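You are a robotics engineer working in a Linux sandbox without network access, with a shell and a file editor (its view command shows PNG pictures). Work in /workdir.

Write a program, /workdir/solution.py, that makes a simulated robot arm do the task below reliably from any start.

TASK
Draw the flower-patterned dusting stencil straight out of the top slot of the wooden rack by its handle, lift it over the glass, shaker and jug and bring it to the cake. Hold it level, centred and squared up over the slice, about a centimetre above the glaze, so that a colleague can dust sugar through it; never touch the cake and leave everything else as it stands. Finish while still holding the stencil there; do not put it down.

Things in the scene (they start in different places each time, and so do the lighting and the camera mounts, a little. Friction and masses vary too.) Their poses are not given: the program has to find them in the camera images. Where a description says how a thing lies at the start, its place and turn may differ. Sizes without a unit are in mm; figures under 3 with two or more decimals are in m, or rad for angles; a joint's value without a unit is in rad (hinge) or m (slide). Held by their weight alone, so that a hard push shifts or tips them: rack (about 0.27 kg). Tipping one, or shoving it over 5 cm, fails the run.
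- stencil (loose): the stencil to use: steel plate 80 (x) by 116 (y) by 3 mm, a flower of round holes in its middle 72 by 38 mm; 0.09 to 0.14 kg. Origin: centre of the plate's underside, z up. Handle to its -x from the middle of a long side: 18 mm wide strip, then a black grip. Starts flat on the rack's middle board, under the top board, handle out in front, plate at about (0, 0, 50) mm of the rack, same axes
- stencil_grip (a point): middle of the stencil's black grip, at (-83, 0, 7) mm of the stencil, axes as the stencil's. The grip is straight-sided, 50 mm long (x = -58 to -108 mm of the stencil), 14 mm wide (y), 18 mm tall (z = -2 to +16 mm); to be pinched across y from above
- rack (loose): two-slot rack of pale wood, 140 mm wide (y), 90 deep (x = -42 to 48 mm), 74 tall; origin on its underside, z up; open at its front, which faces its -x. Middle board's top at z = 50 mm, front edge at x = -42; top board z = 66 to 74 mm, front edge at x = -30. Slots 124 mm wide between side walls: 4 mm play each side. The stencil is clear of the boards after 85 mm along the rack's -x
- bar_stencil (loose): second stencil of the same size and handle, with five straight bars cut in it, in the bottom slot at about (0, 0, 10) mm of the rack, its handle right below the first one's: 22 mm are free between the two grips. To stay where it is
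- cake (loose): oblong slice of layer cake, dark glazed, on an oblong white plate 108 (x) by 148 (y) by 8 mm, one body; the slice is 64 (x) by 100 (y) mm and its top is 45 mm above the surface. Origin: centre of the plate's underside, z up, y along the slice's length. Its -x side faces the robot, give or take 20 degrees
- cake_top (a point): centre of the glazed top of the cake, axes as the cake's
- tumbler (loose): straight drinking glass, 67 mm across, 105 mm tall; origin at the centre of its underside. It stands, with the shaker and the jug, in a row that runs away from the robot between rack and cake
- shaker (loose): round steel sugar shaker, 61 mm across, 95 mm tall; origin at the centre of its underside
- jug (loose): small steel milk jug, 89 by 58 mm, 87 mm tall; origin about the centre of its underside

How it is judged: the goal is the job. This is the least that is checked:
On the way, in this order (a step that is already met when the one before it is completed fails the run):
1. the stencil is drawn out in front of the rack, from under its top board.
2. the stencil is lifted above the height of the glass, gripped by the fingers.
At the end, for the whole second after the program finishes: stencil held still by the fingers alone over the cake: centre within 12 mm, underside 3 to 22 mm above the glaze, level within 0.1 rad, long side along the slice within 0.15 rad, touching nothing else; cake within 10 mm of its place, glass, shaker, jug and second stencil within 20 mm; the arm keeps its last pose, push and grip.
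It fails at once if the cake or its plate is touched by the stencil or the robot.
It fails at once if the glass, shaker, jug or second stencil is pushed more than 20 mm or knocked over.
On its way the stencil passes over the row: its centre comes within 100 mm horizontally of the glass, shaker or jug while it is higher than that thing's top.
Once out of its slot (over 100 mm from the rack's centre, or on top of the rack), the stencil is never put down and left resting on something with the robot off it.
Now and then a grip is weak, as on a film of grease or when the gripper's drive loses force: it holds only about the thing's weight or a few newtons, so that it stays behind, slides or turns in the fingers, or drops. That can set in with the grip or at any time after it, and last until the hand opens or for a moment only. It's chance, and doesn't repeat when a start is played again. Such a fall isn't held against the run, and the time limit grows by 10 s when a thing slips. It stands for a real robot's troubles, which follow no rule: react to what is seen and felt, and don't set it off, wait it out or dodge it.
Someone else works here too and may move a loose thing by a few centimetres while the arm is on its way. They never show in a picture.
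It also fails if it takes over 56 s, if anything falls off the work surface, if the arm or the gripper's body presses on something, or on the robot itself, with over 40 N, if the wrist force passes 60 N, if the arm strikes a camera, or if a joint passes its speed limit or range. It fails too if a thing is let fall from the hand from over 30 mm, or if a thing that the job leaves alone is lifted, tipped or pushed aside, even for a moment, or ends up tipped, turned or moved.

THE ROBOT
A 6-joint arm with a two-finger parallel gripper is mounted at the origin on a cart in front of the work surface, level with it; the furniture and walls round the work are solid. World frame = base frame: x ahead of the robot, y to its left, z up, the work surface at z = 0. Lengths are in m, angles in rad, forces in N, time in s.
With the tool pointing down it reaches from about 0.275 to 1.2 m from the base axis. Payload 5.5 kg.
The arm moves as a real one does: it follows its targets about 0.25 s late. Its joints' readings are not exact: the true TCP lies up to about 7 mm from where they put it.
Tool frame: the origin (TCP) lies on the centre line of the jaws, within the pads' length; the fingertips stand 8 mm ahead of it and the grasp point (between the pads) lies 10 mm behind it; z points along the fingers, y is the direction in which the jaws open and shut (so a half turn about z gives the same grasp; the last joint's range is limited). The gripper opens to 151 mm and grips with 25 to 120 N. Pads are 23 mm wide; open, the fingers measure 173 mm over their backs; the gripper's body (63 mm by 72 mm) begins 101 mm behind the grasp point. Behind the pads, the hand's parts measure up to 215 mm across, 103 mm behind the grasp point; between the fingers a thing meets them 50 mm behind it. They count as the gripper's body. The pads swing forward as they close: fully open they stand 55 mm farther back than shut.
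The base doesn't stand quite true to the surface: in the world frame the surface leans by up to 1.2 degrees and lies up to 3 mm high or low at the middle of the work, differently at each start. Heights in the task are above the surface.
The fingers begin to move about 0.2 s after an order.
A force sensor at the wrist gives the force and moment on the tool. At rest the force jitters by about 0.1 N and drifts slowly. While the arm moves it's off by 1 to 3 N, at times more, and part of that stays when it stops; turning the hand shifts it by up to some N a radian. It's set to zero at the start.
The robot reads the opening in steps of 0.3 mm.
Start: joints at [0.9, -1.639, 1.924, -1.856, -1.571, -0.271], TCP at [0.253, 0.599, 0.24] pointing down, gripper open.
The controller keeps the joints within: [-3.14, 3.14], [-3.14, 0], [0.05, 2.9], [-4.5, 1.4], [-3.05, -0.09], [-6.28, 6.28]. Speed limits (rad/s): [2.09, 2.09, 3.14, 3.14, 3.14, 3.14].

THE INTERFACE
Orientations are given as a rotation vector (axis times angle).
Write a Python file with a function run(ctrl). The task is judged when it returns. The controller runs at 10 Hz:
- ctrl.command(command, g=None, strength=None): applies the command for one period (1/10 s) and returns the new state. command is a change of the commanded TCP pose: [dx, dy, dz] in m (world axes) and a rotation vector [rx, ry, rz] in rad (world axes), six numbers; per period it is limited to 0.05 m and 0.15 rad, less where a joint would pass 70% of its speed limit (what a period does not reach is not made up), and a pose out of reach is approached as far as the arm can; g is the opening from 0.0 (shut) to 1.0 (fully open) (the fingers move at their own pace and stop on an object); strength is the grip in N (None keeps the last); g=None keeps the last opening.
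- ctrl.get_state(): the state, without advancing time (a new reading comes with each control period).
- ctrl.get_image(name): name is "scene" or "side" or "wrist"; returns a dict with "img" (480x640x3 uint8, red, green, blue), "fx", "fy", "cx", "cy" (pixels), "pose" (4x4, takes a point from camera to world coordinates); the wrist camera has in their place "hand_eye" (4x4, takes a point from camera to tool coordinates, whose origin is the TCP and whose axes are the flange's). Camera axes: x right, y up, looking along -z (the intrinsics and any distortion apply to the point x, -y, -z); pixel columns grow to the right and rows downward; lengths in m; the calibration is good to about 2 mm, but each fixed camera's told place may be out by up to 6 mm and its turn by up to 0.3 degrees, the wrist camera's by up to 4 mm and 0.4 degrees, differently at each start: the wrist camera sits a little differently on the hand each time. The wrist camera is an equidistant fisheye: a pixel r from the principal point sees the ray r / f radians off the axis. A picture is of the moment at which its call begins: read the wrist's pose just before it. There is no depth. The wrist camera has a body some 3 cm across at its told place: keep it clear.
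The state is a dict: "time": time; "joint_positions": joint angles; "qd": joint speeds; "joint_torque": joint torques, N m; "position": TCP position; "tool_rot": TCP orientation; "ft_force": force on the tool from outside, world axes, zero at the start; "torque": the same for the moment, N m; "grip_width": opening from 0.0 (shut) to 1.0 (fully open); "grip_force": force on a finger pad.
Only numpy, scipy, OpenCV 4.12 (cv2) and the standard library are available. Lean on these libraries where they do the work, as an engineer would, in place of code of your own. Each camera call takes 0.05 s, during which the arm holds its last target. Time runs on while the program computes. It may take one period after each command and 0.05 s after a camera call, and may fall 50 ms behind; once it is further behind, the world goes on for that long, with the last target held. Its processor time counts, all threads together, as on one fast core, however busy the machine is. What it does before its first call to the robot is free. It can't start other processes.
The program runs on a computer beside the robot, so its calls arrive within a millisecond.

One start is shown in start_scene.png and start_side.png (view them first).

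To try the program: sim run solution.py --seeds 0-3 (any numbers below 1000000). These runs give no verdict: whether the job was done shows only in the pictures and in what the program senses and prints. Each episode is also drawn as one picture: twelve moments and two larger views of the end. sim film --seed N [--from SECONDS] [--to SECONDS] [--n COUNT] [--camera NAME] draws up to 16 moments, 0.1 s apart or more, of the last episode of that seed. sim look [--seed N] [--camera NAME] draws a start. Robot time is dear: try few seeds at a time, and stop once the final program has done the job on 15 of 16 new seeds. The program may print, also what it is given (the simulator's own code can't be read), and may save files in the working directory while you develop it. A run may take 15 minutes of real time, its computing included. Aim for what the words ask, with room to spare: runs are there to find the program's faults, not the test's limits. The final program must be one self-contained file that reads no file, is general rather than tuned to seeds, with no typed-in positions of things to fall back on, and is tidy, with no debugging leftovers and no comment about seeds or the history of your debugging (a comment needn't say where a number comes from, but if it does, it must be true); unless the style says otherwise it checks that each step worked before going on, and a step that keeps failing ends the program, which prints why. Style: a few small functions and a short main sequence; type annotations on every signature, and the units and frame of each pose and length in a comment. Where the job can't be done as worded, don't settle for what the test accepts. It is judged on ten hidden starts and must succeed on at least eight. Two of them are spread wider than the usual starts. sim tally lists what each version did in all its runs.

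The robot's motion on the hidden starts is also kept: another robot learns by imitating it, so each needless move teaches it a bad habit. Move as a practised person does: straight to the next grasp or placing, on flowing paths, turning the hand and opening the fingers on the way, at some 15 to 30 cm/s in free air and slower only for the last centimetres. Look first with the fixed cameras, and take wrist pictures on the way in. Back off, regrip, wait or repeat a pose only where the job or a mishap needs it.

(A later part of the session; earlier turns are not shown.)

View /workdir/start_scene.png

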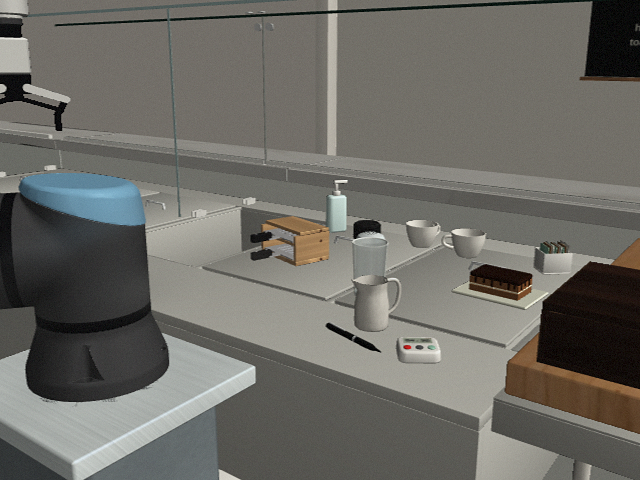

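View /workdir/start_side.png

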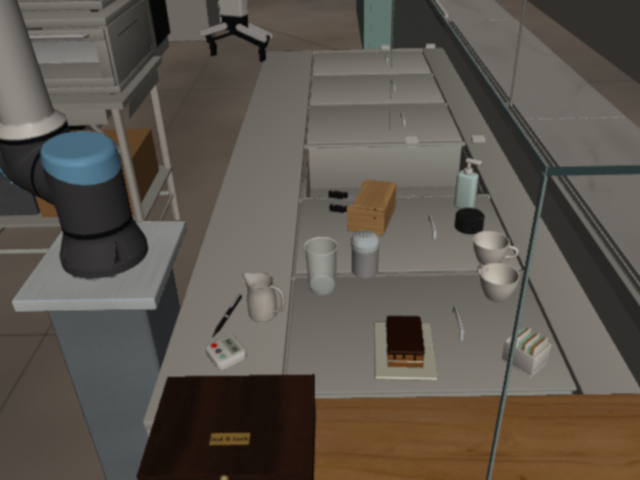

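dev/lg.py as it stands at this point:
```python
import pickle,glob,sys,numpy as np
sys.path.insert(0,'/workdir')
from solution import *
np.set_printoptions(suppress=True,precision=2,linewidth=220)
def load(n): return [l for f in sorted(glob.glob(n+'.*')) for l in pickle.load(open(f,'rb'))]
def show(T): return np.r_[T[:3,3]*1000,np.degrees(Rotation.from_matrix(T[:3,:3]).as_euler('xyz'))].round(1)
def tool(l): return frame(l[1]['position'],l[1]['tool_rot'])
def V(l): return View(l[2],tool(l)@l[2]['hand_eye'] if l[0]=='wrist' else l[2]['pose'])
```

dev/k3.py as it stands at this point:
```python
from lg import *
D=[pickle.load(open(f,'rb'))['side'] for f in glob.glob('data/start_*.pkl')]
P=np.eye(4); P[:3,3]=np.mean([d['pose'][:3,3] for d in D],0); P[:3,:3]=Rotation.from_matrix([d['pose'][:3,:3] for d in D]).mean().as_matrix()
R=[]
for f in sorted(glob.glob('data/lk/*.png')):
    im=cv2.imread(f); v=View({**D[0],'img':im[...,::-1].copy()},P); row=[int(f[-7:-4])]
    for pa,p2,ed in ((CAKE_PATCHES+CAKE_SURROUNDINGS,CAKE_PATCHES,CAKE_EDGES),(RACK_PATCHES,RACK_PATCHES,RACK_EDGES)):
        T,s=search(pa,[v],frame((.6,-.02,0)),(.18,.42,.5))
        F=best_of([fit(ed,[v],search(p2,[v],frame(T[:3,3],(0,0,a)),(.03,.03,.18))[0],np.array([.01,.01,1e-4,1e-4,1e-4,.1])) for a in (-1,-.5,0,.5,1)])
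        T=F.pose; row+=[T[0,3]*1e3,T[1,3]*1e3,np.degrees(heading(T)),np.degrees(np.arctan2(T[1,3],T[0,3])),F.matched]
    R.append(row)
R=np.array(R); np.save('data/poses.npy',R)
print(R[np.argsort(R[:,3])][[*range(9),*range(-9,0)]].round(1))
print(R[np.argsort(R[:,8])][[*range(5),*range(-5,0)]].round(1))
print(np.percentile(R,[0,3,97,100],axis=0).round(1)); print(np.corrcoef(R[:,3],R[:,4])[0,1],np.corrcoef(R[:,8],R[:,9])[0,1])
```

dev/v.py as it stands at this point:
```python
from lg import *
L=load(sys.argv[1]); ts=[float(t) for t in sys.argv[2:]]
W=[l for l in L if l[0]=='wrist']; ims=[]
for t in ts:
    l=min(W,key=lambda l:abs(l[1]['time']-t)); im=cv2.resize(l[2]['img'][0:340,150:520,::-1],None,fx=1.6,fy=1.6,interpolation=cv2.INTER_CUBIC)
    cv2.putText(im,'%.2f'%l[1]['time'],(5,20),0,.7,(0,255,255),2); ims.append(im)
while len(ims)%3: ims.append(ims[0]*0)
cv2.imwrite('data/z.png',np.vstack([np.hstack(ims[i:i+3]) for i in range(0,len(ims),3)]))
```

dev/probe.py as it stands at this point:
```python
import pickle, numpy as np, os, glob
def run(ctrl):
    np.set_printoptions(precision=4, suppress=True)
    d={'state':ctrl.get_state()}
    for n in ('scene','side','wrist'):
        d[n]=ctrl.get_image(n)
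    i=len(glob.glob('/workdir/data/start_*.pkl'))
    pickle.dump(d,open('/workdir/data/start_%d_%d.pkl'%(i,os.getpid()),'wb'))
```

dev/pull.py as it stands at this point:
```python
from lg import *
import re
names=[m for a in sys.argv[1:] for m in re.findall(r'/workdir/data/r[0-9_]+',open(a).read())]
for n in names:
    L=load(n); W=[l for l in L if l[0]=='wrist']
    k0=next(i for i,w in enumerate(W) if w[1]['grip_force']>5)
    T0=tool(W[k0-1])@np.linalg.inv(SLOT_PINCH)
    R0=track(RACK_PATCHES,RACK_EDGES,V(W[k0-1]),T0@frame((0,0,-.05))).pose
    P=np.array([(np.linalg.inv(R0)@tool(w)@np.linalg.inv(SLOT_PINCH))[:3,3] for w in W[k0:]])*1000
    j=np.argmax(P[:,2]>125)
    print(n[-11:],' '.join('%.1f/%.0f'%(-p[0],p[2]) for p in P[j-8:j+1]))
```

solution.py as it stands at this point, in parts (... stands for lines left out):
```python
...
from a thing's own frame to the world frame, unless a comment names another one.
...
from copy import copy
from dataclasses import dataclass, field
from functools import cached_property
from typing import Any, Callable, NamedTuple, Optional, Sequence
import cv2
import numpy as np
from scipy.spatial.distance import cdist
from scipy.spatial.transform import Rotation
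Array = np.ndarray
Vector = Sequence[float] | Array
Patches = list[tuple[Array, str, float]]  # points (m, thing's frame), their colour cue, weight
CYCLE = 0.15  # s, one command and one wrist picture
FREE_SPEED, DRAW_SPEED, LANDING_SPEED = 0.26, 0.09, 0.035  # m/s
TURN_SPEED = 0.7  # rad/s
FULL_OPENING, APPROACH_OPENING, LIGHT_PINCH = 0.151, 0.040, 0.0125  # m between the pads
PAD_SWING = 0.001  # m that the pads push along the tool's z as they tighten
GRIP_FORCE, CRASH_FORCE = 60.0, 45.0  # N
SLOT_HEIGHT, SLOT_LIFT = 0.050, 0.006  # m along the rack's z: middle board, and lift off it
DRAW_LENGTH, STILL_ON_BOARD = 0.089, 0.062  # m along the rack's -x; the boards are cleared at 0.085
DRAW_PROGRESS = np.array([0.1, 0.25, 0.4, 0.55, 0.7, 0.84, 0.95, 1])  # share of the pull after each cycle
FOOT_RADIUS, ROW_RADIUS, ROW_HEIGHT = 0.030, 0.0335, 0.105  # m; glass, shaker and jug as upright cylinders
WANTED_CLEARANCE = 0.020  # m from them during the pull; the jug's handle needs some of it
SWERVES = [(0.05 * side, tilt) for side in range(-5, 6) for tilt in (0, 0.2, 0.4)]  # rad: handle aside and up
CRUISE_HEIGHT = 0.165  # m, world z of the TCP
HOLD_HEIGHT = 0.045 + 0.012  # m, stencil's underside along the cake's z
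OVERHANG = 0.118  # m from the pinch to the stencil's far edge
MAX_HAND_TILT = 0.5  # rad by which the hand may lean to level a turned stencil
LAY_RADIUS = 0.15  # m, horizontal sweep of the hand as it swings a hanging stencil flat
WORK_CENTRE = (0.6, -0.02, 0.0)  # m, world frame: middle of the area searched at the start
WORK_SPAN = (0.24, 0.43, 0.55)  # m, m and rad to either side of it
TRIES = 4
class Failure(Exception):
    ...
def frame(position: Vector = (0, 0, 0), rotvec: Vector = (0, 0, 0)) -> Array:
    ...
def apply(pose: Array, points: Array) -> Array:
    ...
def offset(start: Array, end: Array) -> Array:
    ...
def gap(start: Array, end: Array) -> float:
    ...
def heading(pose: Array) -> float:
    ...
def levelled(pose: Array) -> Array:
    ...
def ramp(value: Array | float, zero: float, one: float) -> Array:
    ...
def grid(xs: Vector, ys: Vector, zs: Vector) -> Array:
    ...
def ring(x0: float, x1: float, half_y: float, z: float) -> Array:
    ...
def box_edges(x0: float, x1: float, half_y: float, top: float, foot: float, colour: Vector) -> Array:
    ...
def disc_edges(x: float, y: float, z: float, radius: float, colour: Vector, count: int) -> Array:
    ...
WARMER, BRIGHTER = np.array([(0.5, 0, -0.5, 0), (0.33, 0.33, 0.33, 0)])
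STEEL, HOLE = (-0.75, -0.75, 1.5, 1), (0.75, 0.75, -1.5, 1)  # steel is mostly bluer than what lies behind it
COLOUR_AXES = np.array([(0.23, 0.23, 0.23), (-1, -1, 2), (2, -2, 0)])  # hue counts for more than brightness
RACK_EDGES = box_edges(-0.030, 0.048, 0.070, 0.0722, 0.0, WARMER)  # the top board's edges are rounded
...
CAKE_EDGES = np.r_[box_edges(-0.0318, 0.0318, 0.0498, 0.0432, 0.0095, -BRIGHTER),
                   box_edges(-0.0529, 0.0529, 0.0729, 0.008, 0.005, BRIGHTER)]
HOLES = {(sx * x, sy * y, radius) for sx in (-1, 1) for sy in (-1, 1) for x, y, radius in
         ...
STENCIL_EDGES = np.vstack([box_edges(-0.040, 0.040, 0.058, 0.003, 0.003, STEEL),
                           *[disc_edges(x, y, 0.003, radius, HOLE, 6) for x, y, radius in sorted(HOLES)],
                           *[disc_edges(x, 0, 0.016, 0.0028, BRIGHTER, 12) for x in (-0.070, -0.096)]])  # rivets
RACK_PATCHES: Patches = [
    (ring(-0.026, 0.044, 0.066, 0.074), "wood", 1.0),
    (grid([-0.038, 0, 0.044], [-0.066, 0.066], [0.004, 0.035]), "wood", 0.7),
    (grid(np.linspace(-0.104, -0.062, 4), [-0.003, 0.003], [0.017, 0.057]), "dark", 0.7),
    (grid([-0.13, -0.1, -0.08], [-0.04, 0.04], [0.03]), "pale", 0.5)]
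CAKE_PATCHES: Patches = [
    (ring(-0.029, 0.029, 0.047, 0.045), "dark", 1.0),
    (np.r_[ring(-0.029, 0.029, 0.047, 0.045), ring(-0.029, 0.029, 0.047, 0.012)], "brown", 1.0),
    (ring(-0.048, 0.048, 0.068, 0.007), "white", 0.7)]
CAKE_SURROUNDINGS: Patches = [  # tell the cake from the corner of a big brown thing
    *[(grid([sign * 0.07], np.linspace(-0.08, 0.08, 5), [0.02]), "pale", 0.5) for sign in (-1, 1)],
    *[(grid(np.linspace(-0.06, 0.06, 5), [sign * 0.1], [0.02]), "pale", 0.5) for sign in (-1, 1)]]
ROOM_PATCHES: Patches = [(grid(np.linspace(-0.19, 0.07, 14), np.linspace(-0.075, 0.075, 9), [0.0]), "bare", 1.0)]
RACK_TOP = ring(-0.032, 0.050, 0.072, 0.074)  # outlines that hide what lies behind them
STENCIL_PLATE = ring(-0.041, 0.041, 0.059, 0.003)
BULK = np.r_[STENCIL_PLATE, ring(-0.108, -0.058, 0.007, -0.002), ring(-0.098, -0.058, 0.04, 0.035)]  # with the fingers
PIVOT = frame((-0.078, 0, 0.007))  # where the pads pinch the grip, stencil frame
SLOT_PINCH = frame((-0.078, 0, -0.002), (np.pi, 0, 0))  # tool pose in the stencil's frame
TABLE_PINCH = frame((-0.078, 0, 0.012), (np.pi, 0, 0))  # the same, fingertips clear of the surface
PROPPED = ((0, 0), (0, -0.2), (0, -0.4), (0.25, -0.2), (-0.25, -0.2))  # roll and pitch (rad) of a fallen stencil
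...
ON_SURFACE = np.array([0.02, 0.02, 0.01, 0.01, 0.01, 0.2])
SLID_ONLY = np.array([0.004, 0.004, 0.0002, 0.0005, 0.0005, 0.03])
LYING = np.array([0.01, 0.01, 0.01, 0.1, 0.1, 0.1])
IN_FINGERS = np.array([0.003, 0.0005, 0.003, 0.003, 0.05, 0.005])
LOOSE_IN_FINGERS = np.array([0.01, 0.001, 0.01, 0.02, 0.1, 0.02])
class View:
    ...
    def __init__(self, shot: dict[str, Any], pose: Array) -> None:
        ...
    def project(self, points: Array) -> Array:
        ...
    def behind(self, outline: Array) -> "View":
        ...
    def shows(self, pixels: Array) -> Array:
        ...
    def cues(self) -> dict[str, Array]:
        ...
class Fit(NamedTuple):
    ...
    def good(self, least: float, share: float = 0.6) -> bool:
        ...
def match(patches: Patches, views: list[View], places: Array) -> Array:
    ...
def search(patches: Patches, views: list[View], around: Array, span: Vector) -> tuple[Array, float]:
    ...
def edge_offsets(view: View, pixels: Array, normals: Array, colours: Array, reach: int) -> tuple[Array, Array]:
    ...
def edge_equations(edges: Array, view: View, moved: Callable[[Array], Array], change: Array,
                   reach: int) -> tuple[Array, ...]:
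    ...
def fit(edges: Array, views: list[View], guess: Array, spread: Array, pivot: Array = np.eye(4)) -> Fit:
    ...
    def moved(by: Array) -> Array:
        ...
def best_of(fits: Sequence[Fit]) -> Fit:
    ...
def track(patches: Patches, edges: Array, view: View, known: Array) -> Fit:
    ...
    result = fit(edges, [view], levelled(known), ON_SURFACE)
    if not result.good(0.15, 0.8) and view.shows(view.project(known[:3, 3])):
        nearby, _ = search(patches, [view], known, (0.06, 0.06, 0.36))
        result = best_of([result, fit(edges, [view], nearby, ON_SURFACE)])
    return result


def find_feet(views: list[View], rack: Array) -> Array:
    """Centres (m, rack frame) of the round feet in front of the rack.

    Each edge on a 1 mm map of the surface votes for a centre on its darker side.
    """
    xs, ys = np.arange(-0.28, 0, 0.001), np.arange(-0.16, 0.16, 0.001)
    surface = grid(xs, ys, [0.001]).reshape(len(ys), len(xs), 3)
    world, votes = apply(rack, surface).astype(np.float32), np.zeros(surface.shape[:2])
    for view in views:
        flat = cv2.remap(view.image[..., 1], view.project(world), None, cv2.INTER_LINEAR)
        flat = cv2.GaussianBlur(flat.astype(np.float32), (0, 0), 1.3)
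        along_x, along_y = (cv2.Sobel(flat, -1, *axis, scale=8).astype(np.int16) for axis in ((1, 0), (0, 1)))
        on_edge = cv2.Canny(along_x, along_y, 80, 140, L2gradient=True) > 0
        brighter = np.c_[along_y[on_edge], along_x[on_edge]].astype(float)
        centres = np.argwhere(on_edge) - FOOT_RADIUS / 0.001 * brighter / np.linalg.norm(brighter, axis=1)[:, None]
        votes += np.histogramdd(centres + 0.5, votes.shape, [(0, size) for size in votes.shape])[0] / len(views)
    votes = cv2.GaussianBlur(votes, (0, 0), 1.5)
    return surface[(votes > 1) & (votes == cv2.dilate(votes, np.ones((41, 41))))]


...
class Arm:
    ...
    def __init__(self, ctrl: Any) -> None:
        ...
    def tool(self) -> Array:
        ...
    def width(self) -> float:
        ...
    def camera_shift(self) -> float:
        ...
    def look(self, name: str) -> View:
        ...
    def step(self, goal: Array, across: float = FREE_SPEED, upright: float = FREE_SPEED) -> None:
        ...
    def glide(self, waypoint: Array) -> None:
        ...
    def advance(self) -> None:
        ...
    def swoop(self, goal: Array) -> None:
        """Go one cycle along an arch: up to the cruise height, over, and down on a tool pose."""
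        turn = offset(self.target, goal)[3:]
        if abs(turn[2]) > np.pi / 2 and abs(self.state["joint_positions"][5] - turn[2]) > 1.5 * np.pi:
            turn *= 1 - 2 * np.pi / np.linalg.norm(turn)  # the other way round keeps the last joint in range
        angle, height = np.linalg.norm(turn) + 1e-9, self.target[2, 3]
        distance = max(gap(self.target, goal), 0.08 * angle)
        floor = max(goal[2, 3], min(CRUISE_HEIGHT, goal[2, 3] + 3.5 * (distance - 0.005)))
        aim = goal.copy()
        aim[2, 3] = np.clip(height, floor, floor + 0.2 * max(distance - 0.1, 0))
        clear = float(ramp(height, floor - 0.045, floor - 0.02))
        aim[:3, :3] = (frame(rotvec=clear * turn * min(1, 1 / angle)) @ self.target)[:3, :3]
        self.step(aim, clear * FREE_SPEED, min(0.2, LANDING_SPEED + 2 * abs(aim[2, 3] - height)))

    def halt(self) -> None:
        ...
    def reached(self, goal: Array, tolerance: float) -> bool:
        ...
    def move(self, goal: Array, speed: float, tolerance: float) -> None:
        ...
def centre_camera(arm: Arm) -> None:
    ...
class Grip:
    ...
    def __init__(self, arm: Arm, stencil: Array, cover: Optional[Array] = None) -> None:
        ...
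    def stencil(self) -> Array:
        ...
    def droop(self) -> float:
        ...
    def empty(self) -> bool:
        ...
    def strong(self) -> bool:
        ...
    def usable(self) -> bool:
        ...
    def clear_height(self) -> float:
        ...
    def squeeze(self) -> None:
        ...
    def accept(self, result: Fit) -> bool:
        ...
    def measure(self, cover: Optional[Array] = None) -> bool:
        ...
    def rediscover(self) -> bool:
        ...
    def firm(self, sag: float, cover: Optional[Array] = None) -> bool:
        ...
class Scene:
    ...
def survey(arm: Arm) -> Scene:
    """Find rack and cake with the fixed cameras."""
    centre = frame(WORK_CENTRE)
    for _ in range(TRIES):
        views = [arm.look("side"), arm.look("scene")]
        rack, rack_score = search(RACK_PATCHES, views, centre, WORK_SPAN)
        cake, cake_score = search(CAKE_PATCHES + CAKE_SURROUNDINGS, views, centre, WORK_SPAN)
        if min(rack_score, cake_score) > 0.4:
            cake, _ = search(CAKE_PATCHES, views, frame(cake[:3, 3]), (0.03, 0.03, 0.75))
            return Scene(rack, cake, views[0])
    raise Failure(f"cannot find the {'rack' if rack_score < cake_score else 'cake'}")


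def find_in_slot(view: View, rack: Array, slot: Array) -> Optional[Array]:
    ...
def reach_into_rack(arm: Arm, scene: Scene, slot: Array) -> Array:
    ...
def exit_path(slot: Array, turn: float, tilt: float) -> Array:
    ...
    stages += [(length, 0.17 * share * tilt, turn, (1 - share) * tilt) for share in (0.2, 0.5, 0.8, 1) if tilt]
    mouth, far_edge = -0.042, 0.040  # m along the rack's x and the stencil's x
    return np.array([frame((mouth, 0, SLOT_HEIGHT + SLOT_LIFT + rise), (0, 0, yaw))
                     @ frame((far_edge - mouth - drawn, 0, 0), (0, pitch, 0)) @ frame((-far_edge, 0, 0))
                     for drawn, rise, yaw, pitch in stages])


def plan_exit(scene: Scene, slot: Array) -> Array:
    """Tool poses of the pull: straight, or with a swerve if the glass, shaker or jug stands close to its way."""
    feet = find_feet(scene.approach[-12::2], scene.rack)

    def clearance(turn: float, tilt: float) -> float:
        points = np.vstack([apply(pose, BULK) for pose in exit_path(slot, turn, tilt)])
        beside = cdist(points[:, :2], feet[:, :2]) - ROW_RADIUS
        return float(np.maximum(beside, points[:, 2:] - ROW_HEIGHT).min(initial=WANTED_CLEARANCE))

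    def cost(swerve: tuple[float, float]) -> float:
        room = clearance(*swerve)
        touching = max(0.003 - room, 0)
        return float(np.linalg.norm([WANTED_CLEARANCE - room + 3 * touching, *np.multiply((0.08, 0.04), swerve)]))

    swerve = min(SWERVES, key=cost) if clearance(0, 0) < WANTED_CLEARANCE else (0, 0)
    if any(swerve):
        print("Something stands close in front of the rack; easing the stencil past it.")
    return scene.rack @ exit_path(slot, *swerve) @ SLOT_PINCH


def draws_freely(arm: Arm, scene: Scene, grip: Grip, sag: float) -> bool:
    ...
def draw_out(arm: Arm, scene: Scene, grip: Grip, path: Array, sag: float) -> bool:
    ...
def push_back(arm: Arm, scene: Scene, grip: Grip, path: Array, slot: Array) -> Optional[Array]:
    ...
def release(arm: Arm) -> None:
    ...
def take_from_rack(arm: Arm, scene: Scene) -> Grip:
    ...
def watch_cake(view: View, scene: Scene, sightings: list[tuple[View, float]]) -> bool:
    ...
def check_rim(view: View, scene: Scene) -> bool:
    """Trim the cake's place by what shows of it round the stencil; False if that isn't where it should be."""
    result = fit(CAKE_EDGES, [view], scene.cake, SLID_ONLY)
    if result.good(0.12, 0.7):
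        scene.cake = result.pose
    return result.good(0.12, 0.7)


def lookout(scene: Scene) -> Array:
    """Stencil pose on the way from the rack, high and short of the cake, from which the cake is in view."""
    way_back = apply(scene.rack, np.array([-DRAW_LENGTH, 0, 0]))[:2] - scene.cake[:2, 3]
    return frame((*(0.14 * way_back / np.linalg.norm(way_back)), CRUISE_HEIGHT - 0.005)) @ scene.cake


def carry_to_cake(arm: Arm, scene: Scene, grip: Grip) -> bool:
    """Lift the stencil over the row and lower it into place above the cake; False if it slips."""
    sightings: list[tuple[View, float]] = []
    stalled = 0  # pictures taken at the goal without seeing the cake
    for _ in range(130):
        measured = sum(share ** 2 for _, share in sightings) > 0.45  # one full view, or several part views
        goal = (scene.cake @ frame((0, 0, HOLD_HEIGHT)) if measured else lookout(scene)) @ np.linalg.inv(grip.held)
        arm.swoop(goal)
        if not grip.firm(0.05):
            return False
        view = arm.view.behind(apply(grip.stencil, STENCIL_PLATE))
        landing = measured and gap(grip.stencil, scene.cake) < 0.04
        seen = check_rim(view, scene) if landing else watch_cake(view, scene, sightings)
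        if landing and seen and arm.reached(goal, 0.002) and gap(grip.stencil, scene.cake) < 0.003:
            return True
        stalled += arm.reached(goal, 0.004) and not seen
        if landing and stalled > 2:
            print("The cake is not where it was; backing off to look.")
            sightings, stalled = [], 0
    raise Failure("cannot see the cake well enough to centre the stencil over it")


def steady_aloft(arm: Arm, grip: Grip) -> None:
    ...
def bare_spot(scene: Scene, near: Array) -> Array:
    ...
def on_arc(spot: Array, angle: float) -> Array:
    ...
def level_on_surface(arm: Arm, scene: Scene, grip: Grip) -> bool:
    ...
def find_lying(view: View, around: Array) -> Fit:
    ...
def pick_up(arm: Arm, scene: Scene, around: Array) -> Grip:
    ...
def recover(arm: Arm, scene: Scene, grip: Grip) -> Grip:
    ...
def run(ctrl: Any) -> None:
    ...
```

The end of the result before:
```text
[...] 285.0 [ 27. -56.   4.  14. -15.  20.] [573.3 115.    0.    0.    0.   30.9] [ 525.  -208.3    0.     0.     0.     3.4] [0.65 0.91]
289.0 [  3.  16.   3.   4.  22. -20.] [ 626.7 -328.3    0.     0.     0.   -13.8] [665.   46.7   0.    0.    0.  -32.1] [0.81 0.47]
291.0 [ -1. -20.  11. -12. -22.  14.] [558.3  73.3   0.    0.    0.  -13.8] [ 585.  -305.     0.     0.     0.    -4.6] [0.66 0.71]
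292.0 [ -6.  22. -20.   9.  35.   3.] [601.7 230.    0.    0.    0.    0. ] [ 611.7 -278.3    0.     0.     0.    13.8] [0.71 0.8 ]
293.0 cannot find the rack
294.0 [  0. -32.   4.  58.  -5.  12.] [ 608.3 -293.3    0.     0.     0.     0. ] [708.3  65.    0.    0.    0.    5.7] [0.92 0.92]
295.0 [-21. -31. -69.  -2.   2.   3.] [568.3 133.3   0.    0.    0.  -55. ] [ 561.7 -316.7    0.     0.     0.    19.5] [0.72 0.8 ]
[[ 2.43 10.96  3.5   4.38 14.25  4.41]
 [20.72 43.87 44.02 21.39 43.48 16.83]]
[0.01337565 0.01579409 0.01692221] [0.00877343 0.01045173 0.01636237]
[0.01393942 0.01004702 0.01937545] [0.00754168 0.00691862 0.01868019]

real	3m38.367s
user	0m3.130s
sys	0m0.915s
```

```bash
cd /workdir && cat > dev/probe2.py <<'E'
import pickle,os,time
def run(ctrl):
    n='/workdir/data/p_%d_%d.pkl'%(time.time()%1e5,os.getpid()); pickle.dump({c:ctrl.get_image(c) for c in('side','scene')},open(n,'wb')); print(n)
E
sim run dev/probe2.py --seeds 213,215,217,227,228,230,231,243,252,253,254,263,293,295 > data/p.txt 2>&1; head -4 data/p.txt
cat > dev/k5.py <<'E'
from lg import *
import re,solution as S
R={int(r[0]):r for r in np.load('data/poses.npy')}
class Fake:
    def __init__(s,d): s.d=d
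    def look(s,n): return View(s.d[n],np.asarray(s.d[n]['pose']))
ims=[]
for seed,f in re.findall(r'seed (\d+): ran.*?(/workdir/data/p_\S+)',open('data/p.txt').read(),re.S):
    a=Fake(pickle.load(open(f,'rb')))
    try: sc=survey(a)
    except Failure as e: print(seed,e); continue
    vs=[a.look('side'),a.look('scene')]
    prof=[search(CAKE_PATCHES,vs,frame(sc.cake[:3,3],(0,0,h)),(.03,.03,0))[1] for h in np.arange(-1.5,1.6,.3)]
    print(seed,'cake',show(sc.cake)[[0,1,5]],'ref',R[int(seed)][1:4].round(),'rack',show(sc.rack)[[0,1,5]],'ref',R[int(seed)][6:9].round(),np.round(prof,2))
    o=[]
    for v in vs:
        c=v.project(sc.cake[:3,3]+(0,0,.02)); M=np.array([[2.,0,140-2*c[0]],[0,2,90-2*c[1]]]); im=cv2.warpAffine(v.image[...,::-1],M,(280,180),flags=cv2.INTER_CUBIC)
        q=v.project(apply(sc.cake,np.array([(-.032,-.05,.045),(.032,-.05,.045),(.032,.05,.045),(-.032,.05,.045)])))
        cv2.polylines(im,[(np.c_[q,np.ones(4)]@M.T).round().astype(np.int32)],True,(0,255,0),1); o.append(cv2.putText(im,seed,(2,12),0,.45,(0,255,255),1))
    ims.append(np.vstack(o))
while len(ims)%7: ims.append(ims[0]*0)
cv2.imwrite('data/z.png',np.vstack([np.hstack(ims[i:i+7]) for i in range(0,len(ims),7)]))
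E
python3 dev/k5.py
```

View /workdir/data/z.png

```text
seed 213: ran (1.4 s)
  peaks (forces smoothed over 0.04 s; joint_speed as a share of its limit): {'wrist_N': 0.04, 'joint_speed': 0.0}
  printed:
    /workdir/data/p_25939_6592.pkl
213 cake [618.3 120.  -44.7] ref [611.  95. -39.] rack [ 628.3 -248.3   -3.4] ref [ 624. -272.   -2.] [0.57 0.62 0.63 0.63 0.62 0.58 0.53 0.51 0.52 0.52 0.56]
215 cake [ 625.  -353.3    2.3] ref [ 623. -352.    2.] rack [585.  176.7  14.9] ref [ 542. -495.  -35.] [0.63 0.62 0.58 0.6  0.64 0.65 0.65 0.61 0.58 0.61 0.63]
217 cake [ 531.7 -363.3    6.9] ref [ 529. -359.    6.] rack [596.7  55.   12.6] ref [595.  63.   7.] [0.62 0.62 0.58 0.61 0.64 0.7  0.7  0.66 0.6  0.59 0.62]
227 cake [603.3 198.3  34.4] ref [610. 180.  31.] rack [ 626.7 -335.     0. ] ref [ 624. -341.   -5.] [0.59 0.61 0.61 0.61 0.6  0.62 0.62 0.63 0.62 0.6  0.59]
228 cake [ 626.7 -341.7   24.1] ref [531.   5. -79.] rack [528.3  95.    8. ] ref [525.  55.  -5.] [0.39 0.4  0.36 0.35 0.36 0.38 0.38 0.38 0.38 0.38 0.39]
230 cake [570.  150.   28.6] ref [564. 122.  27.] rack [ 558.3 -293.3   21.8] ref [ 557. -294.   22.] [0.47 0.48 0.49 0.49 0.49 0.5  0.5  0.5  0.48 0.46 0.47]
231 cake [548.3 110.  -42.4] ref [579. 117. -40.] rack [ 596.7 -243.3   -3.4] ref [ 608. -255.   -5.] [0.6  0.65 0.67 0.67 0.64 0.62 0.58 0.56 0.55 0.55 0.59]
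243 cake [650.  108.3   9.2] ref [649. 120.  17.] rack [ 615.  -248.3   20.6] ref [ 613. -232.   17.] [0.43 0.43 0.43 0.44 0.46 0.49 0.49 0.48 0.48 0.44 0.44]
252 cake [ 513.3 -355.   -41.3] ref [ 531. -359.  -40.] rack [538.3 108.3   4.6] ref [550.  84.   3.] [0.58 0.59 0.59 0.58 0.58 0.56 0.54 0.52 0.52 0.55 0.58]
253 cake [ 613.3 -306.7   -1.1] ref [ 625. -293.    0.] rack [613.3 101.7   8. ] ref [619. 121.   8.] [0.56 0.55 0.52 0.55 0.59 0.59 0.57 0.55 0.53 0.55 0.56]
254 cake [590.   76.7  28.6] ref [577.  83.  24.] rack [ 591.7 -320.   -11.5] ref [ 587. -321.  -10.] [0.52 0.52 0.53 0.54 0.54 0.56 0.56 0.56 0.56 0.51 0.52]
263 cake [ 633.3 -270.    19.5] ref [ 629. -271.   14.] rack [613.3  53.3   4.6] ref [587.  26.   7.] [0.56 0.56 0.55 0.54 0.58 0.58 0.59 0.59 0.54 0.53 0.54]
293 cake [ 640.  -320.   -10.3] ref [ 652. -325.  -12.] rack [635.  183.3 -18.3] ref [662. 187. -10.] [0.61 0.57 0.58 0.6  0.63 0.63 0.59 0.58 0.57 0.61 0.61]
295 cake [578.3 173.3  14.9] ref [589. 164.  14.] rack [ 560.  -298.3   17.2] ref [ 564. -319.   16.] [0.48 0.49 0.49 0.47 0.49 0.5  0.5  0.5  0.49 0.48 0.48]
```

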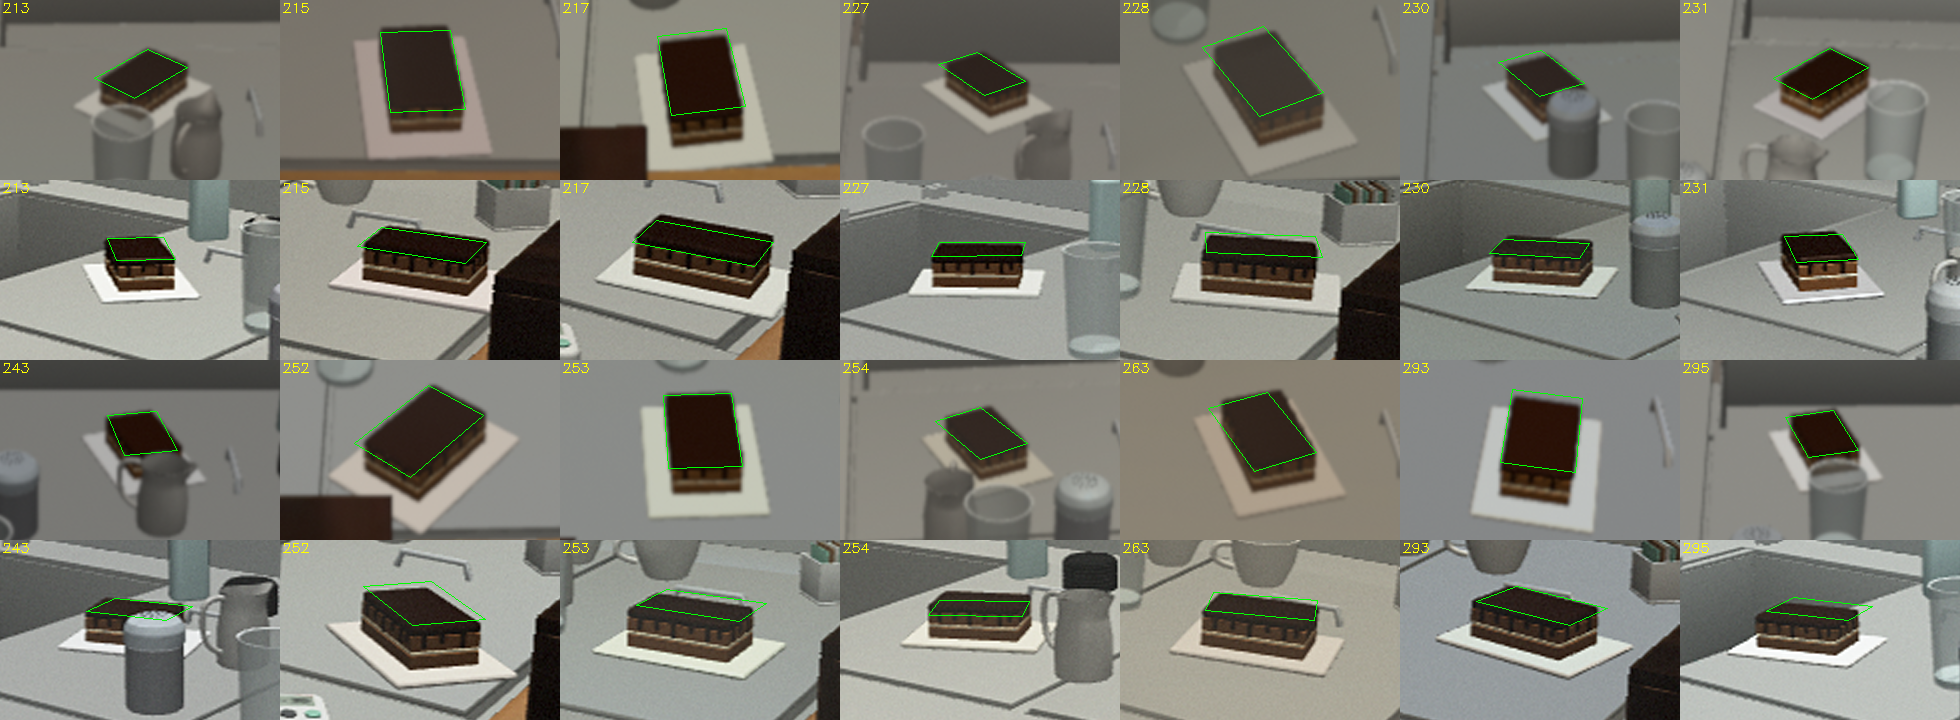

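```bash
cd /workdir && cat > dev/k6.py <<'E'
from lg import *
import re,time
D=[(s,pickle.load(open(f,'rb'))) for s,f in re.findall(r'seed (\d+): ran.*?(/workdir/data/p_\S+)',open('data/p.txt').read(),re.S)]+[('old',pickle.load(open(f,'rb'))) for f in glob.glob('data/start_*.pkl')]
c=frame(WORK_CENTRE)
for s,d in D:
    vs=[View(d[n],np.asarray(d[n]['pose'])) for n in('side','scene')]
    cake,sc=search(CAKE_PATCHES+CAKE_SURROUNDINGS,vs,c,WORK_SPAN); rack,rs=search(RACK_PATCHES,vs,c,WORK_SPAN)
    pl=grid(np.arange(.36,.84,.015),np.arange(-.45,.41,.015),np.arange(-.54,.6,.18))
    second=[match(p,vs,pl[np.linalg.norm(pl[:,:2]-T[:2,3],axis=1)>.1]).max() for p,T in((CAKE_PATCHES+CAKE_SURROUNDINGS,cake),(RACK_PATCHES,rack))]
    t=time.time(); G=[search(CAKE_PATCHES,vs,frame(cake[:3,3],(0,0,a)),(.03,.03,.18))[0] for a in(-.6,0,.6)]
    F=[[fit(CAKE_EDGES,[v],g,ON_SURFACE) for v in vs] for g in G]; t=time.time()-t
    print(s,'cake %.2f/%.2f rack %.2f/%.2f'%(sc,second[0],rs,second[1]),'%dms'%(t*1e3),' | '.join('%4.0f: %4.0f %.2f %4.0f %.2f'%(np.degrees(heading(g)),np.degrees(heading(f[0].pose)),f[0].matched,np.degrees(heading(f[1].pose)),f[1].matched) for g,f in zip(G,F)))
E
python3 dev/k6.py
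```

```text
213 cake 0.69/0.45 rack 0.74/0.32 37ms  -30:  -40 0.71  -41 0.89 |  -24:  -40 0.71  -41 0.89 |   58:   57 0.25   49 0.45
215 cake 0.66/0.36 rack 0.50/0.27 44ms  -10:    4 0.91    3 0.69 |    2:    4 0.91    3 0.71 |   10:    4 0.91    3 0.71
217 cake 0.64/0.39 rack 0.60/0.30 37ms  -10:    6 0.87    6 0.79 |    7:    6 0.87    6 0.82 |   10:    6 0.87    6 0.81
227 cake 0.68/0.41 rack 0.62/0.37 34ms  -50:  -54 0.24  -56 0.57 |   21:   34 0.82   34 0.86 |   34:   34 0.82   34 0.86
228 cake 0.52/0.42 rack 0.61/0.33 35ms  -11:   -6 0.15   18 0.83 |   17:   19 0.80   19 0.86 |   24:   19 0.80   19 0.86
230 cake 0.61/0.40 rack 0.69/0.38 37ms  -32:  -30 0.21   20 0.71 |    7:   25 0.68   25 0.84 |   29:   25 0.68   25 0.84
231 cake 0.76/0.43 rack 0.75/0.30 42ms  -42:  -38 0.75  -37 0.92 |  -24:  -38 0.75  -37 0.92 |   31:   52 0.41   49 0.41
243 cake 0.62/0.39 rack 0.67/0.29 38ms  -15:   -3 0.26   16 0.65 |    9:   18 0.61   17 0.64 |   10:   18 0.61   17 0.64
252 cake 0.67/0.41 rack 0.54/0.26 36ms  -58:  -40 0.74  -40 0.84 |  -18:  -40 0.74  -40 0.84 |   46:   50 0.33   46 0.52
253 cake 0.70/0.37 rack 0.41/0.26 36ms  -10:   -1 0.92   -1 0.94 |   -1:   -1 0.92   -1 0.94 |   10:   -1 0.92   -1 0.93
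254 cake 0.68/0.41 rack 0.73/0.49 37ms  -33:  -30 0.14    5 0.41 |   11:   22 0.67   21 0.76 |   29:   22 0.67   21 0.76
263 cake 0.70/0.38 rack 0.56/0.29 46ms  -10:   11 0.91   11 0.91 |    1:   11 0.91   11 0.89 |   19:   11 0.91   11 0.89
293 cake 0.73/0.38 rack 0.58/0.34 38ms  -11:  -11 0.92  -11 0.83 |  -10:  -11 0.92  -11 0.83 |   25:    2 0.27   19 0.30
295 cake 0.57/0.42 rack 0.71/0.39 34ms  -46:  -43 0.12  -37 0.29 |   14:   15 0.81   15 0.94 |   15:   15 0.81   15 0.94
old cake 0.64/0.41 rack 0.75/0.31 44ms  -10:  -23 0.75  -22 0.85 |  -10:  -23 0.75  -22 0.85 |   10:   11 0.18  -15 0.58
old cake 0.71/0.44 rack 0.60/0.35 36ms  -16:  -27 0.79  -27 0.83 |  -16:  -27 0.79  -27 0.83 |   13:   11 0.08  -10 0.38
old cake 0.68/0.44 rack 0.66/0.36 42ms  -13:  -12 0.92  -12 0.77 |  -13:  -12 0.92  -12 0.77 |   10:  -12 0.92   -9 0.73
old cake 0.58/0.50 rack 0.74/0.40 39ms  -14:   -6 0.79   -8 0.78 |  -10:   -6 0.78   -8 0.78 |   10:   -6 0.79   -7 0.79
old cake 0.68/0.41 rack 0.62/0.29 34ms  -10:   -9 0.91   -9 0.84 |   -9:   -9 0.91   -9 0.84 |   19:   -8 0.85   18 0.34
old cake 0.76/0.44 rack 0.64/0.32 41ms  -10:    9 0.91    8 0.85 |    7:    9 0.91    8 0.85 |   10:    9 0.91    8 0.85
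old cake 0.63/0.41 rack 0.71/0.29 43ms  -10:   16 0.63   20 0.85 |   13:   21 0.82   20 0.85 |   13:   21 0.82   20 0.85
old cake 0.63/0.40 rack 0.75/0.38 46ms  -29:  -34 0.19   13 0.83 |   -3:   16 0.64   15 0.82 |   23:   16 0.63   15 0.83
old cake 0.65/0.38 rack 0.60/0.38 38ms  -16:   -1 0.23   12 0.84 |   10:   14 0.91   12 0.85 |   10:   14 0.91   12 0.85
old cake 0.69/0.38 rack 0.57/0.28 37ms  -16:  -26 0.91  -27 0.74 |  -16:  -26 0.91  -27 0.74 |   25:   21 0.09   33 0.22
old cake 0.67/0.45 rack 0.78/0.39 41ms  -10:   -1 0.92   -2 0.78 |   -5:   -1 0.92   -2 0.77 |   10:   -1 0.92   -1 0.78
old cake 0.60/0.39 rack 0.59/0.29 47ms  -25:   -8 0.65   -8 0.86 |   -8:   -6 0.92   -7 0.87 |   25:   -1 0.49   15 0.39
old cake 0.64/0.45 rack 0.64/0.28 43ms  -11:  -17 0.85  -15 0.62 |  -11:  -17 0.85  -15 0.62 |   10:  -13 0.55  -14 0.62
old cake 0.61/0.44 rack 0.73/0.36 36ms  -21:  -59 0.47   30 0.81 |   24:   29 0.81   30 0.85 |   30:   29 0.81   30 0.85
```

```bash
cd /workdir && python3 - <<'E'
s=open('solution.py').read()
def rep(a,b):
    global s
    assert s.count(a)==1,(s.count(a),a)
    s=s.replace(a,b)
rep('''        if min(rack_score, cake_score) > 0.4:
            cake, _ = search(CAKE_PATCHES, views, frame(cake[:3, 3]), (0.03, 0.03, 0.75))
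            return Scene(rack, cake, views[0])
''','''        if min(rack_score, cake_score) > 0.3:
            guesses = [search(CAKE_PATCHES, views, frame(cake[:3, 3], (0, 0, turn)), (0.03, 0.03, 0.18))[0]
                       for turn in (-0.6, 0, 0.6)]  # colours alone say little about the cake's heading
            outline = best_of([fit(CAKE_EDGES, [view], guess, ON_SURFACE) for guess in guesses for view in views])
            return Scene(rack, frame((*outline.pose[:2, 3], 0), (0, 0, heading(outline.pose))), views[0])
''')
rep('''def find_feet(views: list[View], rack: Array) -> Array:
    """Centres (m, rack frame) of the round feet in front of the rack.
''','''def find_feet(views: list[View], thing: Array) -> Array:
    """Centres (m, in a thing's frame) of the round feet that stand on its -x side.
''')
rep("apply(rack, surface)","apply(thing, surface)")
rep('''def plan_exit(''','''def clearance(stencils: Sequence[Array], feet: Array) -> float:
    """Least distance (m, up to the wanted one) of stencil poses, with fingers, from things on feet in their frame."""
    points = np.vstack([apply(pose, BULK) for pose in stencils])
    beside = cdist(points[:, :2], feet[:, :2]) - ROW_RADIUS
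    return float(np.maximum(beside, points[:, 2:] - ROW_HEIGHT).min(initial=WANTED_CLEARANCE))


def plan_exit(''')
a=s.index("    def clearance(turn"); b=s.index("    def cost(")
s=s[:a]+s[b:]
rep('''        room = clearance(*swerve)
        touching = max(0.003 - room, 0)
''','''        room = clearance(exit_path(slot, *swerve), feet)
        touching = max(LEAST_CLEARANCE - room, 0)
''')
rep("    swerve = min(SWERVES, key=cost) if clearance(0, 0) < WANTED_CLEARANCE else (0, 0)\n","    swerve = min(SWERVES, key=cost) if len(feet) else (0, 0)\n")
rep("WANTED_CLEARANCE = 0.020  # m from them during the pull; the jug's handle needs some of it","WANTED_CLEARANCE, LEAST_CLEARANCE = 0.020, 0.004  # m from those cylinders; the jug's handle needs some of it")
rep('''def lookout(''','''def choose_side(scene: Scene, views: list[View]) -> None:
    """Turn the cake's pose half round if something stands where the hand would end and the other side is freer."""
    def room(cake: Array) -> float:
        return clearance([frame((0, 0, HOLD_HEIGHT))], find_feet(views, cake))

    turned, present = scene.cake @ frame(rotvec=(0, 0, np.pi)), room(scene.cake)
    if present < LEAST_CLEARANCE and room(turned) > present:
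        print("Something stands where the hand would go; holding the stencil from the cake's other side.")
        scene.cake = turned


def lookout(''')
rep('''    stalled = 0  # pictures taken at the goal without seeing the cake
''','''    on_the_way: list[View] = []
    stalled = 0  # pictures taken at the goal without seeing the cake
''')
rep('''        if landing and seen and arm.reached''','''        if seen and not landing:
            on_the_way.append(arm.view)
            choose_side(scene, on_the_way[-6::2] if len(on_the_way) > 5 else on_the_way)
        if landing and seen and arm.reached''')
rep('''        self.step(aim, clear * FREE_SPEED, min(''','''        across = min(FREE_SPEED, TURN_SPEED * gap(self.target, goal) / max(angle - 1, 1e-9))  # in step with a big turn
        self.step(aim, clear * across, min(''')
open('solution.py','w').write(s)
E
awk 'length>120' solution.py
cat > dev/side.py <<'E'
from lg import *
import re,time,solution as S
names=[m for a in sys.argv[1:] for m in re.findall(r'/workdir/data/r[0-9_]+',open(a).read())]
for n in names:
    if not glob.glob(n+'.*'): continue
    L=load(n); W=[l for l in L if l[0]=='wrist']
    C=levelled(tool(W[-1])@np.linalg.inv(SLOT_PINCH))@frame((0,0,-HOLD_HEIGHT))
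    if abs(heading(C))>1.6: C=C@frame(rotvec=(0,0,np.pi))
    class F:
        def look(s,c): return V([l for l in L if l[0]==c][0])
    print(n[-4:],'survey err',show(np.linalg.inv(C)@survey(F()).cake)[[0,1,5]])
    k0=max(i for i,w in enumerate(W) if w[1]['grip_force']<5); vs=[w for w in W[k0:] if tool(w)[2,3]>.11]
    for i,w in enumerate(vs):
        g=gap(tool(w)@np.linalg.inv(SLOT_PINCH),C)
        if g<.04: break
        f1=find_feet([V(w)],C); f3=find_feet([V(u) for u in vs[:i+1][::-2][:3]],C)
        if len(f1)+len(f3): print('    gap %3.0f'%(g*1e3),(f1[:,:2]*1e3).round().astype(int).tolist(),'|',(f3[:,:2]*1e3).round().astype(int).tolist(),'%.0f %.0f'%tuple(1e3*clearance([frame((0,0,HOLD_HEIGHT))],f) for f in (f1,f3)))
E
python3 dev/side.py data/c.txt data/a.txt
```

```text
5129 survey err [-2.3  6.8 -0.1]
    gap 381 [[-189, -33], [-82, 86], [-67, 137]] | [[-189, -33], [-82, 86], [-67, 137]] 13 13
    gap 376 [[-189, -33], [-63, 140]] | [[-189, -33], [-63, 140]] 20 20
    gap 363 [[-188, -33], [-166, -26], [-62, 146]] | [[-189, -33], [-62, 146]] 20 20
    gap 339 [[-189, -34], [-60, 153]] | [[-189, -34], [-64, 140]] 20 20
    gap 307 [[-188, -33], [-273, 134], [-59, 159]] | [[-189, -33]] 20 20
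    gap 271 [[-191, -34], [-165, -17], [-280, 94]] | [[-189, -34]] 20 20
    gap 233 [[-191, -34], [-167, -17], [-134, 146]] | [[-189, -33]] 20 20
    gap 195 [[-178, -24], [-139, 107]] | [[-190, -34]] 20 20
    gap 157 [[-144, 71], [-144, 105]] | [] 20 20
    gap 123 [[-148, 36], [-148, 71]] | [] 16 20
    gap  92 [[-152, 6], [-226, 10], [-152, 40], [-153, 143]] | [] 11 20
    gap  65 [[-156, -20], [-229, -16], [-156, 14], [-157, 118]] | [] 15 20
    gap  43 [[-159, -42], [-159, -8], [-231, 49], [-160, 95]] | [] 18 20
5133 survey err [4.2 8.1 0.1]
    gap 276 [[-236, -88]] | [[-236, -88]] 20 20
    gap 271 [[-236, -88], [-212, -82]] | [[-236, -88], [-212, -82]] 20 20
    gap 259 [[-236, -88]] | [[-236, -88]] 20 20
    gap 236 [[-236, -88], [-267, -2], [-11, 17]] | [[-236, -88]] -1 20
    gap 206 [[-215, -93], [-237, -88], [-147, 135]] | [[-236, -88]] 20 20
    gap 171 [[-238, -89], [-9, 27], [-151, 97]] | [[-236, -88]] -1 20
    gap 136 [[-237, -88], [-155, 60], [-117, 133]] | [[-236, -88]] 20 20
    gap 105 [[-238, -88], [-160, 28], [-122, 101]] | [[-237, -88]] 20 20
    gap  76 [[-164, 0], [-126, 73], [-164, 142]] | [] 10 20
    gap  52 [[-167, -24], [-130, 49], [-167, 118]] | [] -0 20
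5135 survey err [4.3 0.9 0.7]
    gap 408 [[-250, 123]] | [[-250, 123]] 20 20
    gap 267 [[-275, 108]] | [] 20 20
    gap 229 [[-280, 64], [-131, 146]] | [] 20 20
    gap 191 [[-10, 16], [-137, 106]] | [] 0 20
    gap 153 [[-10, 18], [-142, 70]] | [] -0 20
    gap 119 [[-147, 36]] | [] 15 20
    gap  88 [[-162, -139], [-151, 6]] | [] 10 20
    gap  61 [[-156, -20], [-155, 118]] | [] 16 20
5132 survey err [ 4.5 25.9 -0.1]
    gap 389 [[-139, -112], [-116, -62]] | [[-139, -112], [-116, -62]] -5 -5
    gap 375 [[-140, -112]] | [[-140, -112]] 20 20
    gap 351 [[-140, -111], [-124, -79]] | [[-140, -112]] 13 20
    gap 319 [[-141, -112], [-93, -95], [-131, -88]] | [[-140, -112], [-131, -88]] 20 20
    gap 284 [[-131, -90]] | [[-140, -112]] 20 20
    gap 252 [[-135, -96], [-148, -55]] | [[-140, -112]] 19 20
    gap 223 [] | [[-140, -111]] 20 20
    gap 199 [] | [[-141, -112]] 20 20
    gap 155 [[-268, -59]] | [] 20 20
    gap 126 [[-164, -121], [-216, -103], [-249, -36]] | [] 20 20
    gap  97 [[-168, -129], [-230, -12]] | [] 20 20
    gap  70 [[-167, -123], [-144, -115], [-181, -59], [-214, 9]] | [[-144, -115]] 20 20
    gap  47 [[-170, -126], [-144, -115], [-167, -41], [-200, 26]] | [[-144, -115]] 20 20
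3303 survey err [15.7 -4.4  0.5]
    gap 491 [[-91, 138]] | [[-91, 138]] 20 20
    gap 478 [[-90, 137]] | [[-90, 137]] 20 20
    gap 457 [[-89, 136]] | [[-90, 138]] 20 20
    gap 430 [[-89, 136]] | [[-89, 136]] 20 20
    gap 400 [[-162, 47], [-89, 135]] | [[-90, 137]] 20 20
    gap 370 [[-181, 49], [-158, 58], [-89, 135]] | [[-89, 136]] 20 20
    gap 339 [[-20, -5], [-155, 69], [-89, 135]] | [[-89, 135]] -12 20
    gap 308 [[-151, 80], [-89, 135]] | [[-158, 58], [-89, 135]] 20 20
    gap 277 [[-17, 9], [-147, 82], [-90, 135]] | [[-89, 135]] -8 20
    gap 244 [[-18, 9], [-144, 92], [-90, 135]] | [[-158, 58], [-90, 135]] -9 20
    gap 210 [[-17, 12], [-140, 103], [-115, 134], [-90, 135]] | [[-90, 135]] -7 20
    gap 175 [[-16, 16], [-124, 92], [-121, 128], [-155, 130], [-89, 135]] | [[-90, 135]] -5 20
    gap 140 [[-133, 57], [-132, 90], [-94, 128], [-151, 129]] | [[-90, 135]] 5 20
    gap 108 [[-142, 23], [-104, 96], [-89, 136]] | [[-89, 135]] 4 20
    gap  78 [[-150, -5], [-149, 29], [-113, 68], [-89, 136]] | [[-89, 136]] -2 20
    gap  53 [[-158, -29], [-120, 43], [-88, 137]] | [[-89, 136]] -11 20
3304 survey err [-9.   1.4  0.8]
    gap 518 [[-8, -103]] | [] 11 20
    gap 497 [[-9, -114]] | [] 20 20
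    gap 468 [[-8, -127]] | [] 20 20
    gap 436 [[-1, -121]] | [] 20 20
    gap 402 [[-1, -133]] | [] 20 20
    gap 365 [[-1, -147]] | [] 20 20
    gap 254 [[-9, -17]] | [] 1 20
    gap 177 [[-164, -116]] | [] 20 20
    gap 141 [[-165, -80]] | [] 20 20
    gap 108 [[-167, -154], [-130, -114], [-167, -47], [-19, 105]] | [] 13 20
    gap  80 [[-247, -151], [-132, -85], [-169, -19]] | [] 20 20
    gap  55 [[-170, -135], [-248, -126], [-133, -61], [-170, 5]] | [] 7 20
3307 survey err [ 0.3  6.5 -0.2]
    gap 448 [[-260, 127]] | [[-260, 127]] 20 20
    gap 348 [[-1, 4]] | [] 7 20
    gap 313 [[-1, -66], [-1, 8]] | [] -19 20
    gap 275 [[-244, -102], [-1, 13]] | [] 9 20
    gap 235 [[-2, 16], [-189, 153]] | [] 8 20
    gap 195 [[-185, 116]] | [] 20 20
    gap 122 [[-176, 46]] | [] 20 20
    gap  92 [[-180, -119], [-173, 16]] | [] 20 20
    gap  65 [[-171, -11]] | [] 20 20
    gap  43 [[-168, -34]] | [] 20 20
3308 survey err [4.1 3.3 0.2]
    gap 435 [[-144, -128], [-114, -125], [-97, -16]] | [[-144, -128], [-114, -125], [-97, -16]] -23 -23
    gap 424 [[-145, -127], [-114, -125], [-119, -27]] | [[-145, -127], [-114, -125], [-119, -27]] -11 -11
    gap 403 [[-145, -125], [-115, -124], [-103, -21]] | [[-145, -126], [-115, -125], [-103, -20]] -19 -20
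    gap 374 [[-145, -126], [-115, -124], [-109, -31]] | [[-145, -127], [-114, -125], [-109, -31]] -13 -13
    gap 339 [[-145, -126], [-115, -124], [-113, -62]] | [[-145, -126], [-114, -125]] -7 20
    gap 300 [[-145, -132], [-115, -123], [-133, -76]] | [[-115, -124]] 17 20
    gap 259 [[-140, -73]] | [[-115, -124]] 20 20
    gap 216 [[-232, -122], [-145, -89]] | [[-115, -124]] 20 20
    gap 173 [[-149, -103], [-222, -92], [-1, 49]] | [[-115, -124]] -17 20
    gap 135 [[-151, -115], [-213, -63]] | [[-115, -123]] 20 20
    gap 101 [[-204, -140], [-170, -103], [-203, -36]] | [] 20 20
    gap  73 [[-114, -125], [-161, -78], [-195, -11]] | [] 20 20
    gap  49 [[-153, -142], [-188, -128], [-114, -125], [-153, -56], [-187, 10]] | [] 20 20
3340 survey err [ 6.   6.3 -0.1]
    gap 437 [[-64, 111], [-10, 120], [-11, 156]] | [[-64, 111], [-10, 120], [-11, 156]] 20 20
    gap 432 [[-63, 115], [-8, 127]] | [[-63, 115], [-8, 127]] 20 20
    gap 421 [[-68, 126], [-7, 134]] | [[-68, 125]] 20 20
    gap 400 [[-60, 132], [-5, 141]] | [] 20 20
    gap 372 [[-64, 141], [-1, 148]] | [] 20 20
    gap 341 [[-62, 149]] | [] 20 20
    gap 308 [[-62, 159]] | [] 20 20
    gap 199 [[-153, 125]] | [] 20 20
    gap 162 [[-157, 87]] | [] 20 20
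    gap 128 [[-160, 52], [-124, 124]] | [] 20 20
    gap  96 [[-163, 21], [-127, 93]] | [] 20 20
    gap  69 [[-165, -6], [-166, 135]] | [] 20 20
    gap  46 [[-168, -29], [-132, 43], [-168, 111]] | [] 1 20
3348 survey err [-2.2  5.9  0. ]
    gap 372 [[-189, -35], [-166, -27], [-65, 138]] | [[-189, -35], [-166, -27], [-65, 138]] 20 20
    gap 366 [[-189, -35], [-166, -27], [-62, 141]] | [[-189, -35], [-166, -27], [-62, 141]] 20 20
    gap 350 [[-189, -35], [-166, -27], [-61, 148]] | [[-189, -35], [-166, -27], [-64, 134]] 20 20
    gap 335 [[-190, -35], [-266, 153], [-60, 154]] | [[-189, -35], [-63, 140]] 20 20
    gap 315 [[-167, -40], [-190, -35], [-166, -18], [-58, 159]] | [[-189, -35]] 20 20
    gap 287 [[-190, -35], [-165, -17], [-71, 129], [-66, 157]] | [[-189, -35]] 20 20
    gap 252 [[-166, -18], [-141, 159]] | [[-190, -35], [-166, -18]] 20 20
    gap 215 [[-191, -35], [-146, 123]] | [[-190, -35]] 20 20
    gap 177 [[-179, -25], [-150, 84], [-230, 90], [-150, 123]] | [[-190, -35]] 20 20
    gap 141 [[-153, 51], [-153, 88]] | [] 20 20
    gap 108 [[-155, 20], [-155, 56]] | [] 15 20
    gap  79 [[-216, -44], [-157, -8], [-157, 27], [-158, 131]] | [] 16 20
    gap  54 [[-159, -31], [-233, -28], [-159, 3], [-160, 107]] | [] 18 20
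3356 survey err [-10.2  -6.9   0.2]
    gap 271 [[-113, -80], [-202, -19], [-179, -14], [-201, 4]] | [[-113, -80], [-202, -19], [-179, -14], [-201, 4]] 9 9
    gap 260 [[-113, -80], [-196, -28], [-174, -22]] | [[-113, -80], [-196, -28], [-174, -22]] 9 9
    gap 241 [[-113, -80], [-13, -19], [-193, -17]] | [[-113, -80]] -4 9
    gap 215 [[-114, -80], [-189, -48], [-168, -40], [-216, -28], [-15, -17]] | [[-113, -80]] -5 9
    gap 185 [[-114, -80], [-166, -48], [-190, -41]] | [[-113, -80]] 10 9
    gap 154 [[-114, -80], [-166, -52], [-232, -7]] | [[-114, -80]] 10 10
    gap 124 [[-114, -80], [-165, -61]] | [[-114, -80]] 10 10
    gap  97 [[-112, -106], [-180, -89], [-114, -80], [-150, -41]] | [[-114, -80]] 10 10
    gap  72 [[-120, -77], [-155, -12], [-280, 159]] | [[-114, -80]] 10 10
    gap  49 [[-159, -127], [-178, -89], [-115, -80], [-127, -53], [-160, 11]] | [[-114, -80]] -2 10
3364 survey err [8.  0.8 0.6]
    gap 583 [[-230, 116]] | [[-230, 116]] 20 20
    gap 574 [[-210, 111], [-231, 115]] | [[-210, 111], [-231, 115]] 20 20
    gap 555 [[-233, 114]] | [[-231, 115]] 20 20
    gap 526 [[-233, 113]] | [[-232, 114]] 20 20
    gap 492 [[-28, -13], [-234, 113]] | [[-234, 113]] -15 20
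    gap 455 [[-26, -7], [-235, 112]] | [[-234, 113]] -17 20
    gap 418 [[-25, -5], [-212, 110], [-235, 112]] | [[-212, 109], [-234, 113]] -17 20
    gap 380 [[-19, 7]] | [] -10 20
    gap 341 [[-180, 150]] | [[-235, 112]] 20 20
    gap 302 [[-18, 12], [-195, 113]] | [] -8 20
    gap 264 [[-18, 13], [-220, 80]] | [] -7 20
    gap 225 [[-17, 15], [-234, 44], [-84, 126]] | [] -5 20
    gap 186 [[-240, 4], [-17, 16], [-98, 90], [-98, 124]] | [] -6 20
    gap 149 [[-112, 55], [-112, 90], [-81, 129]] | [] -13 20
    gap 115 [[-125, 25], [-124, 59]] | [] -9 20
    gap  85 [[-27, -108], [-136, -3], [-136, 32], [-136, 137]] | [] -5 20
    gap  60 [[-171, -125], [-28, -108], [-146, -25], [-145, 8], [-146, 114]] | [] 4 20
```

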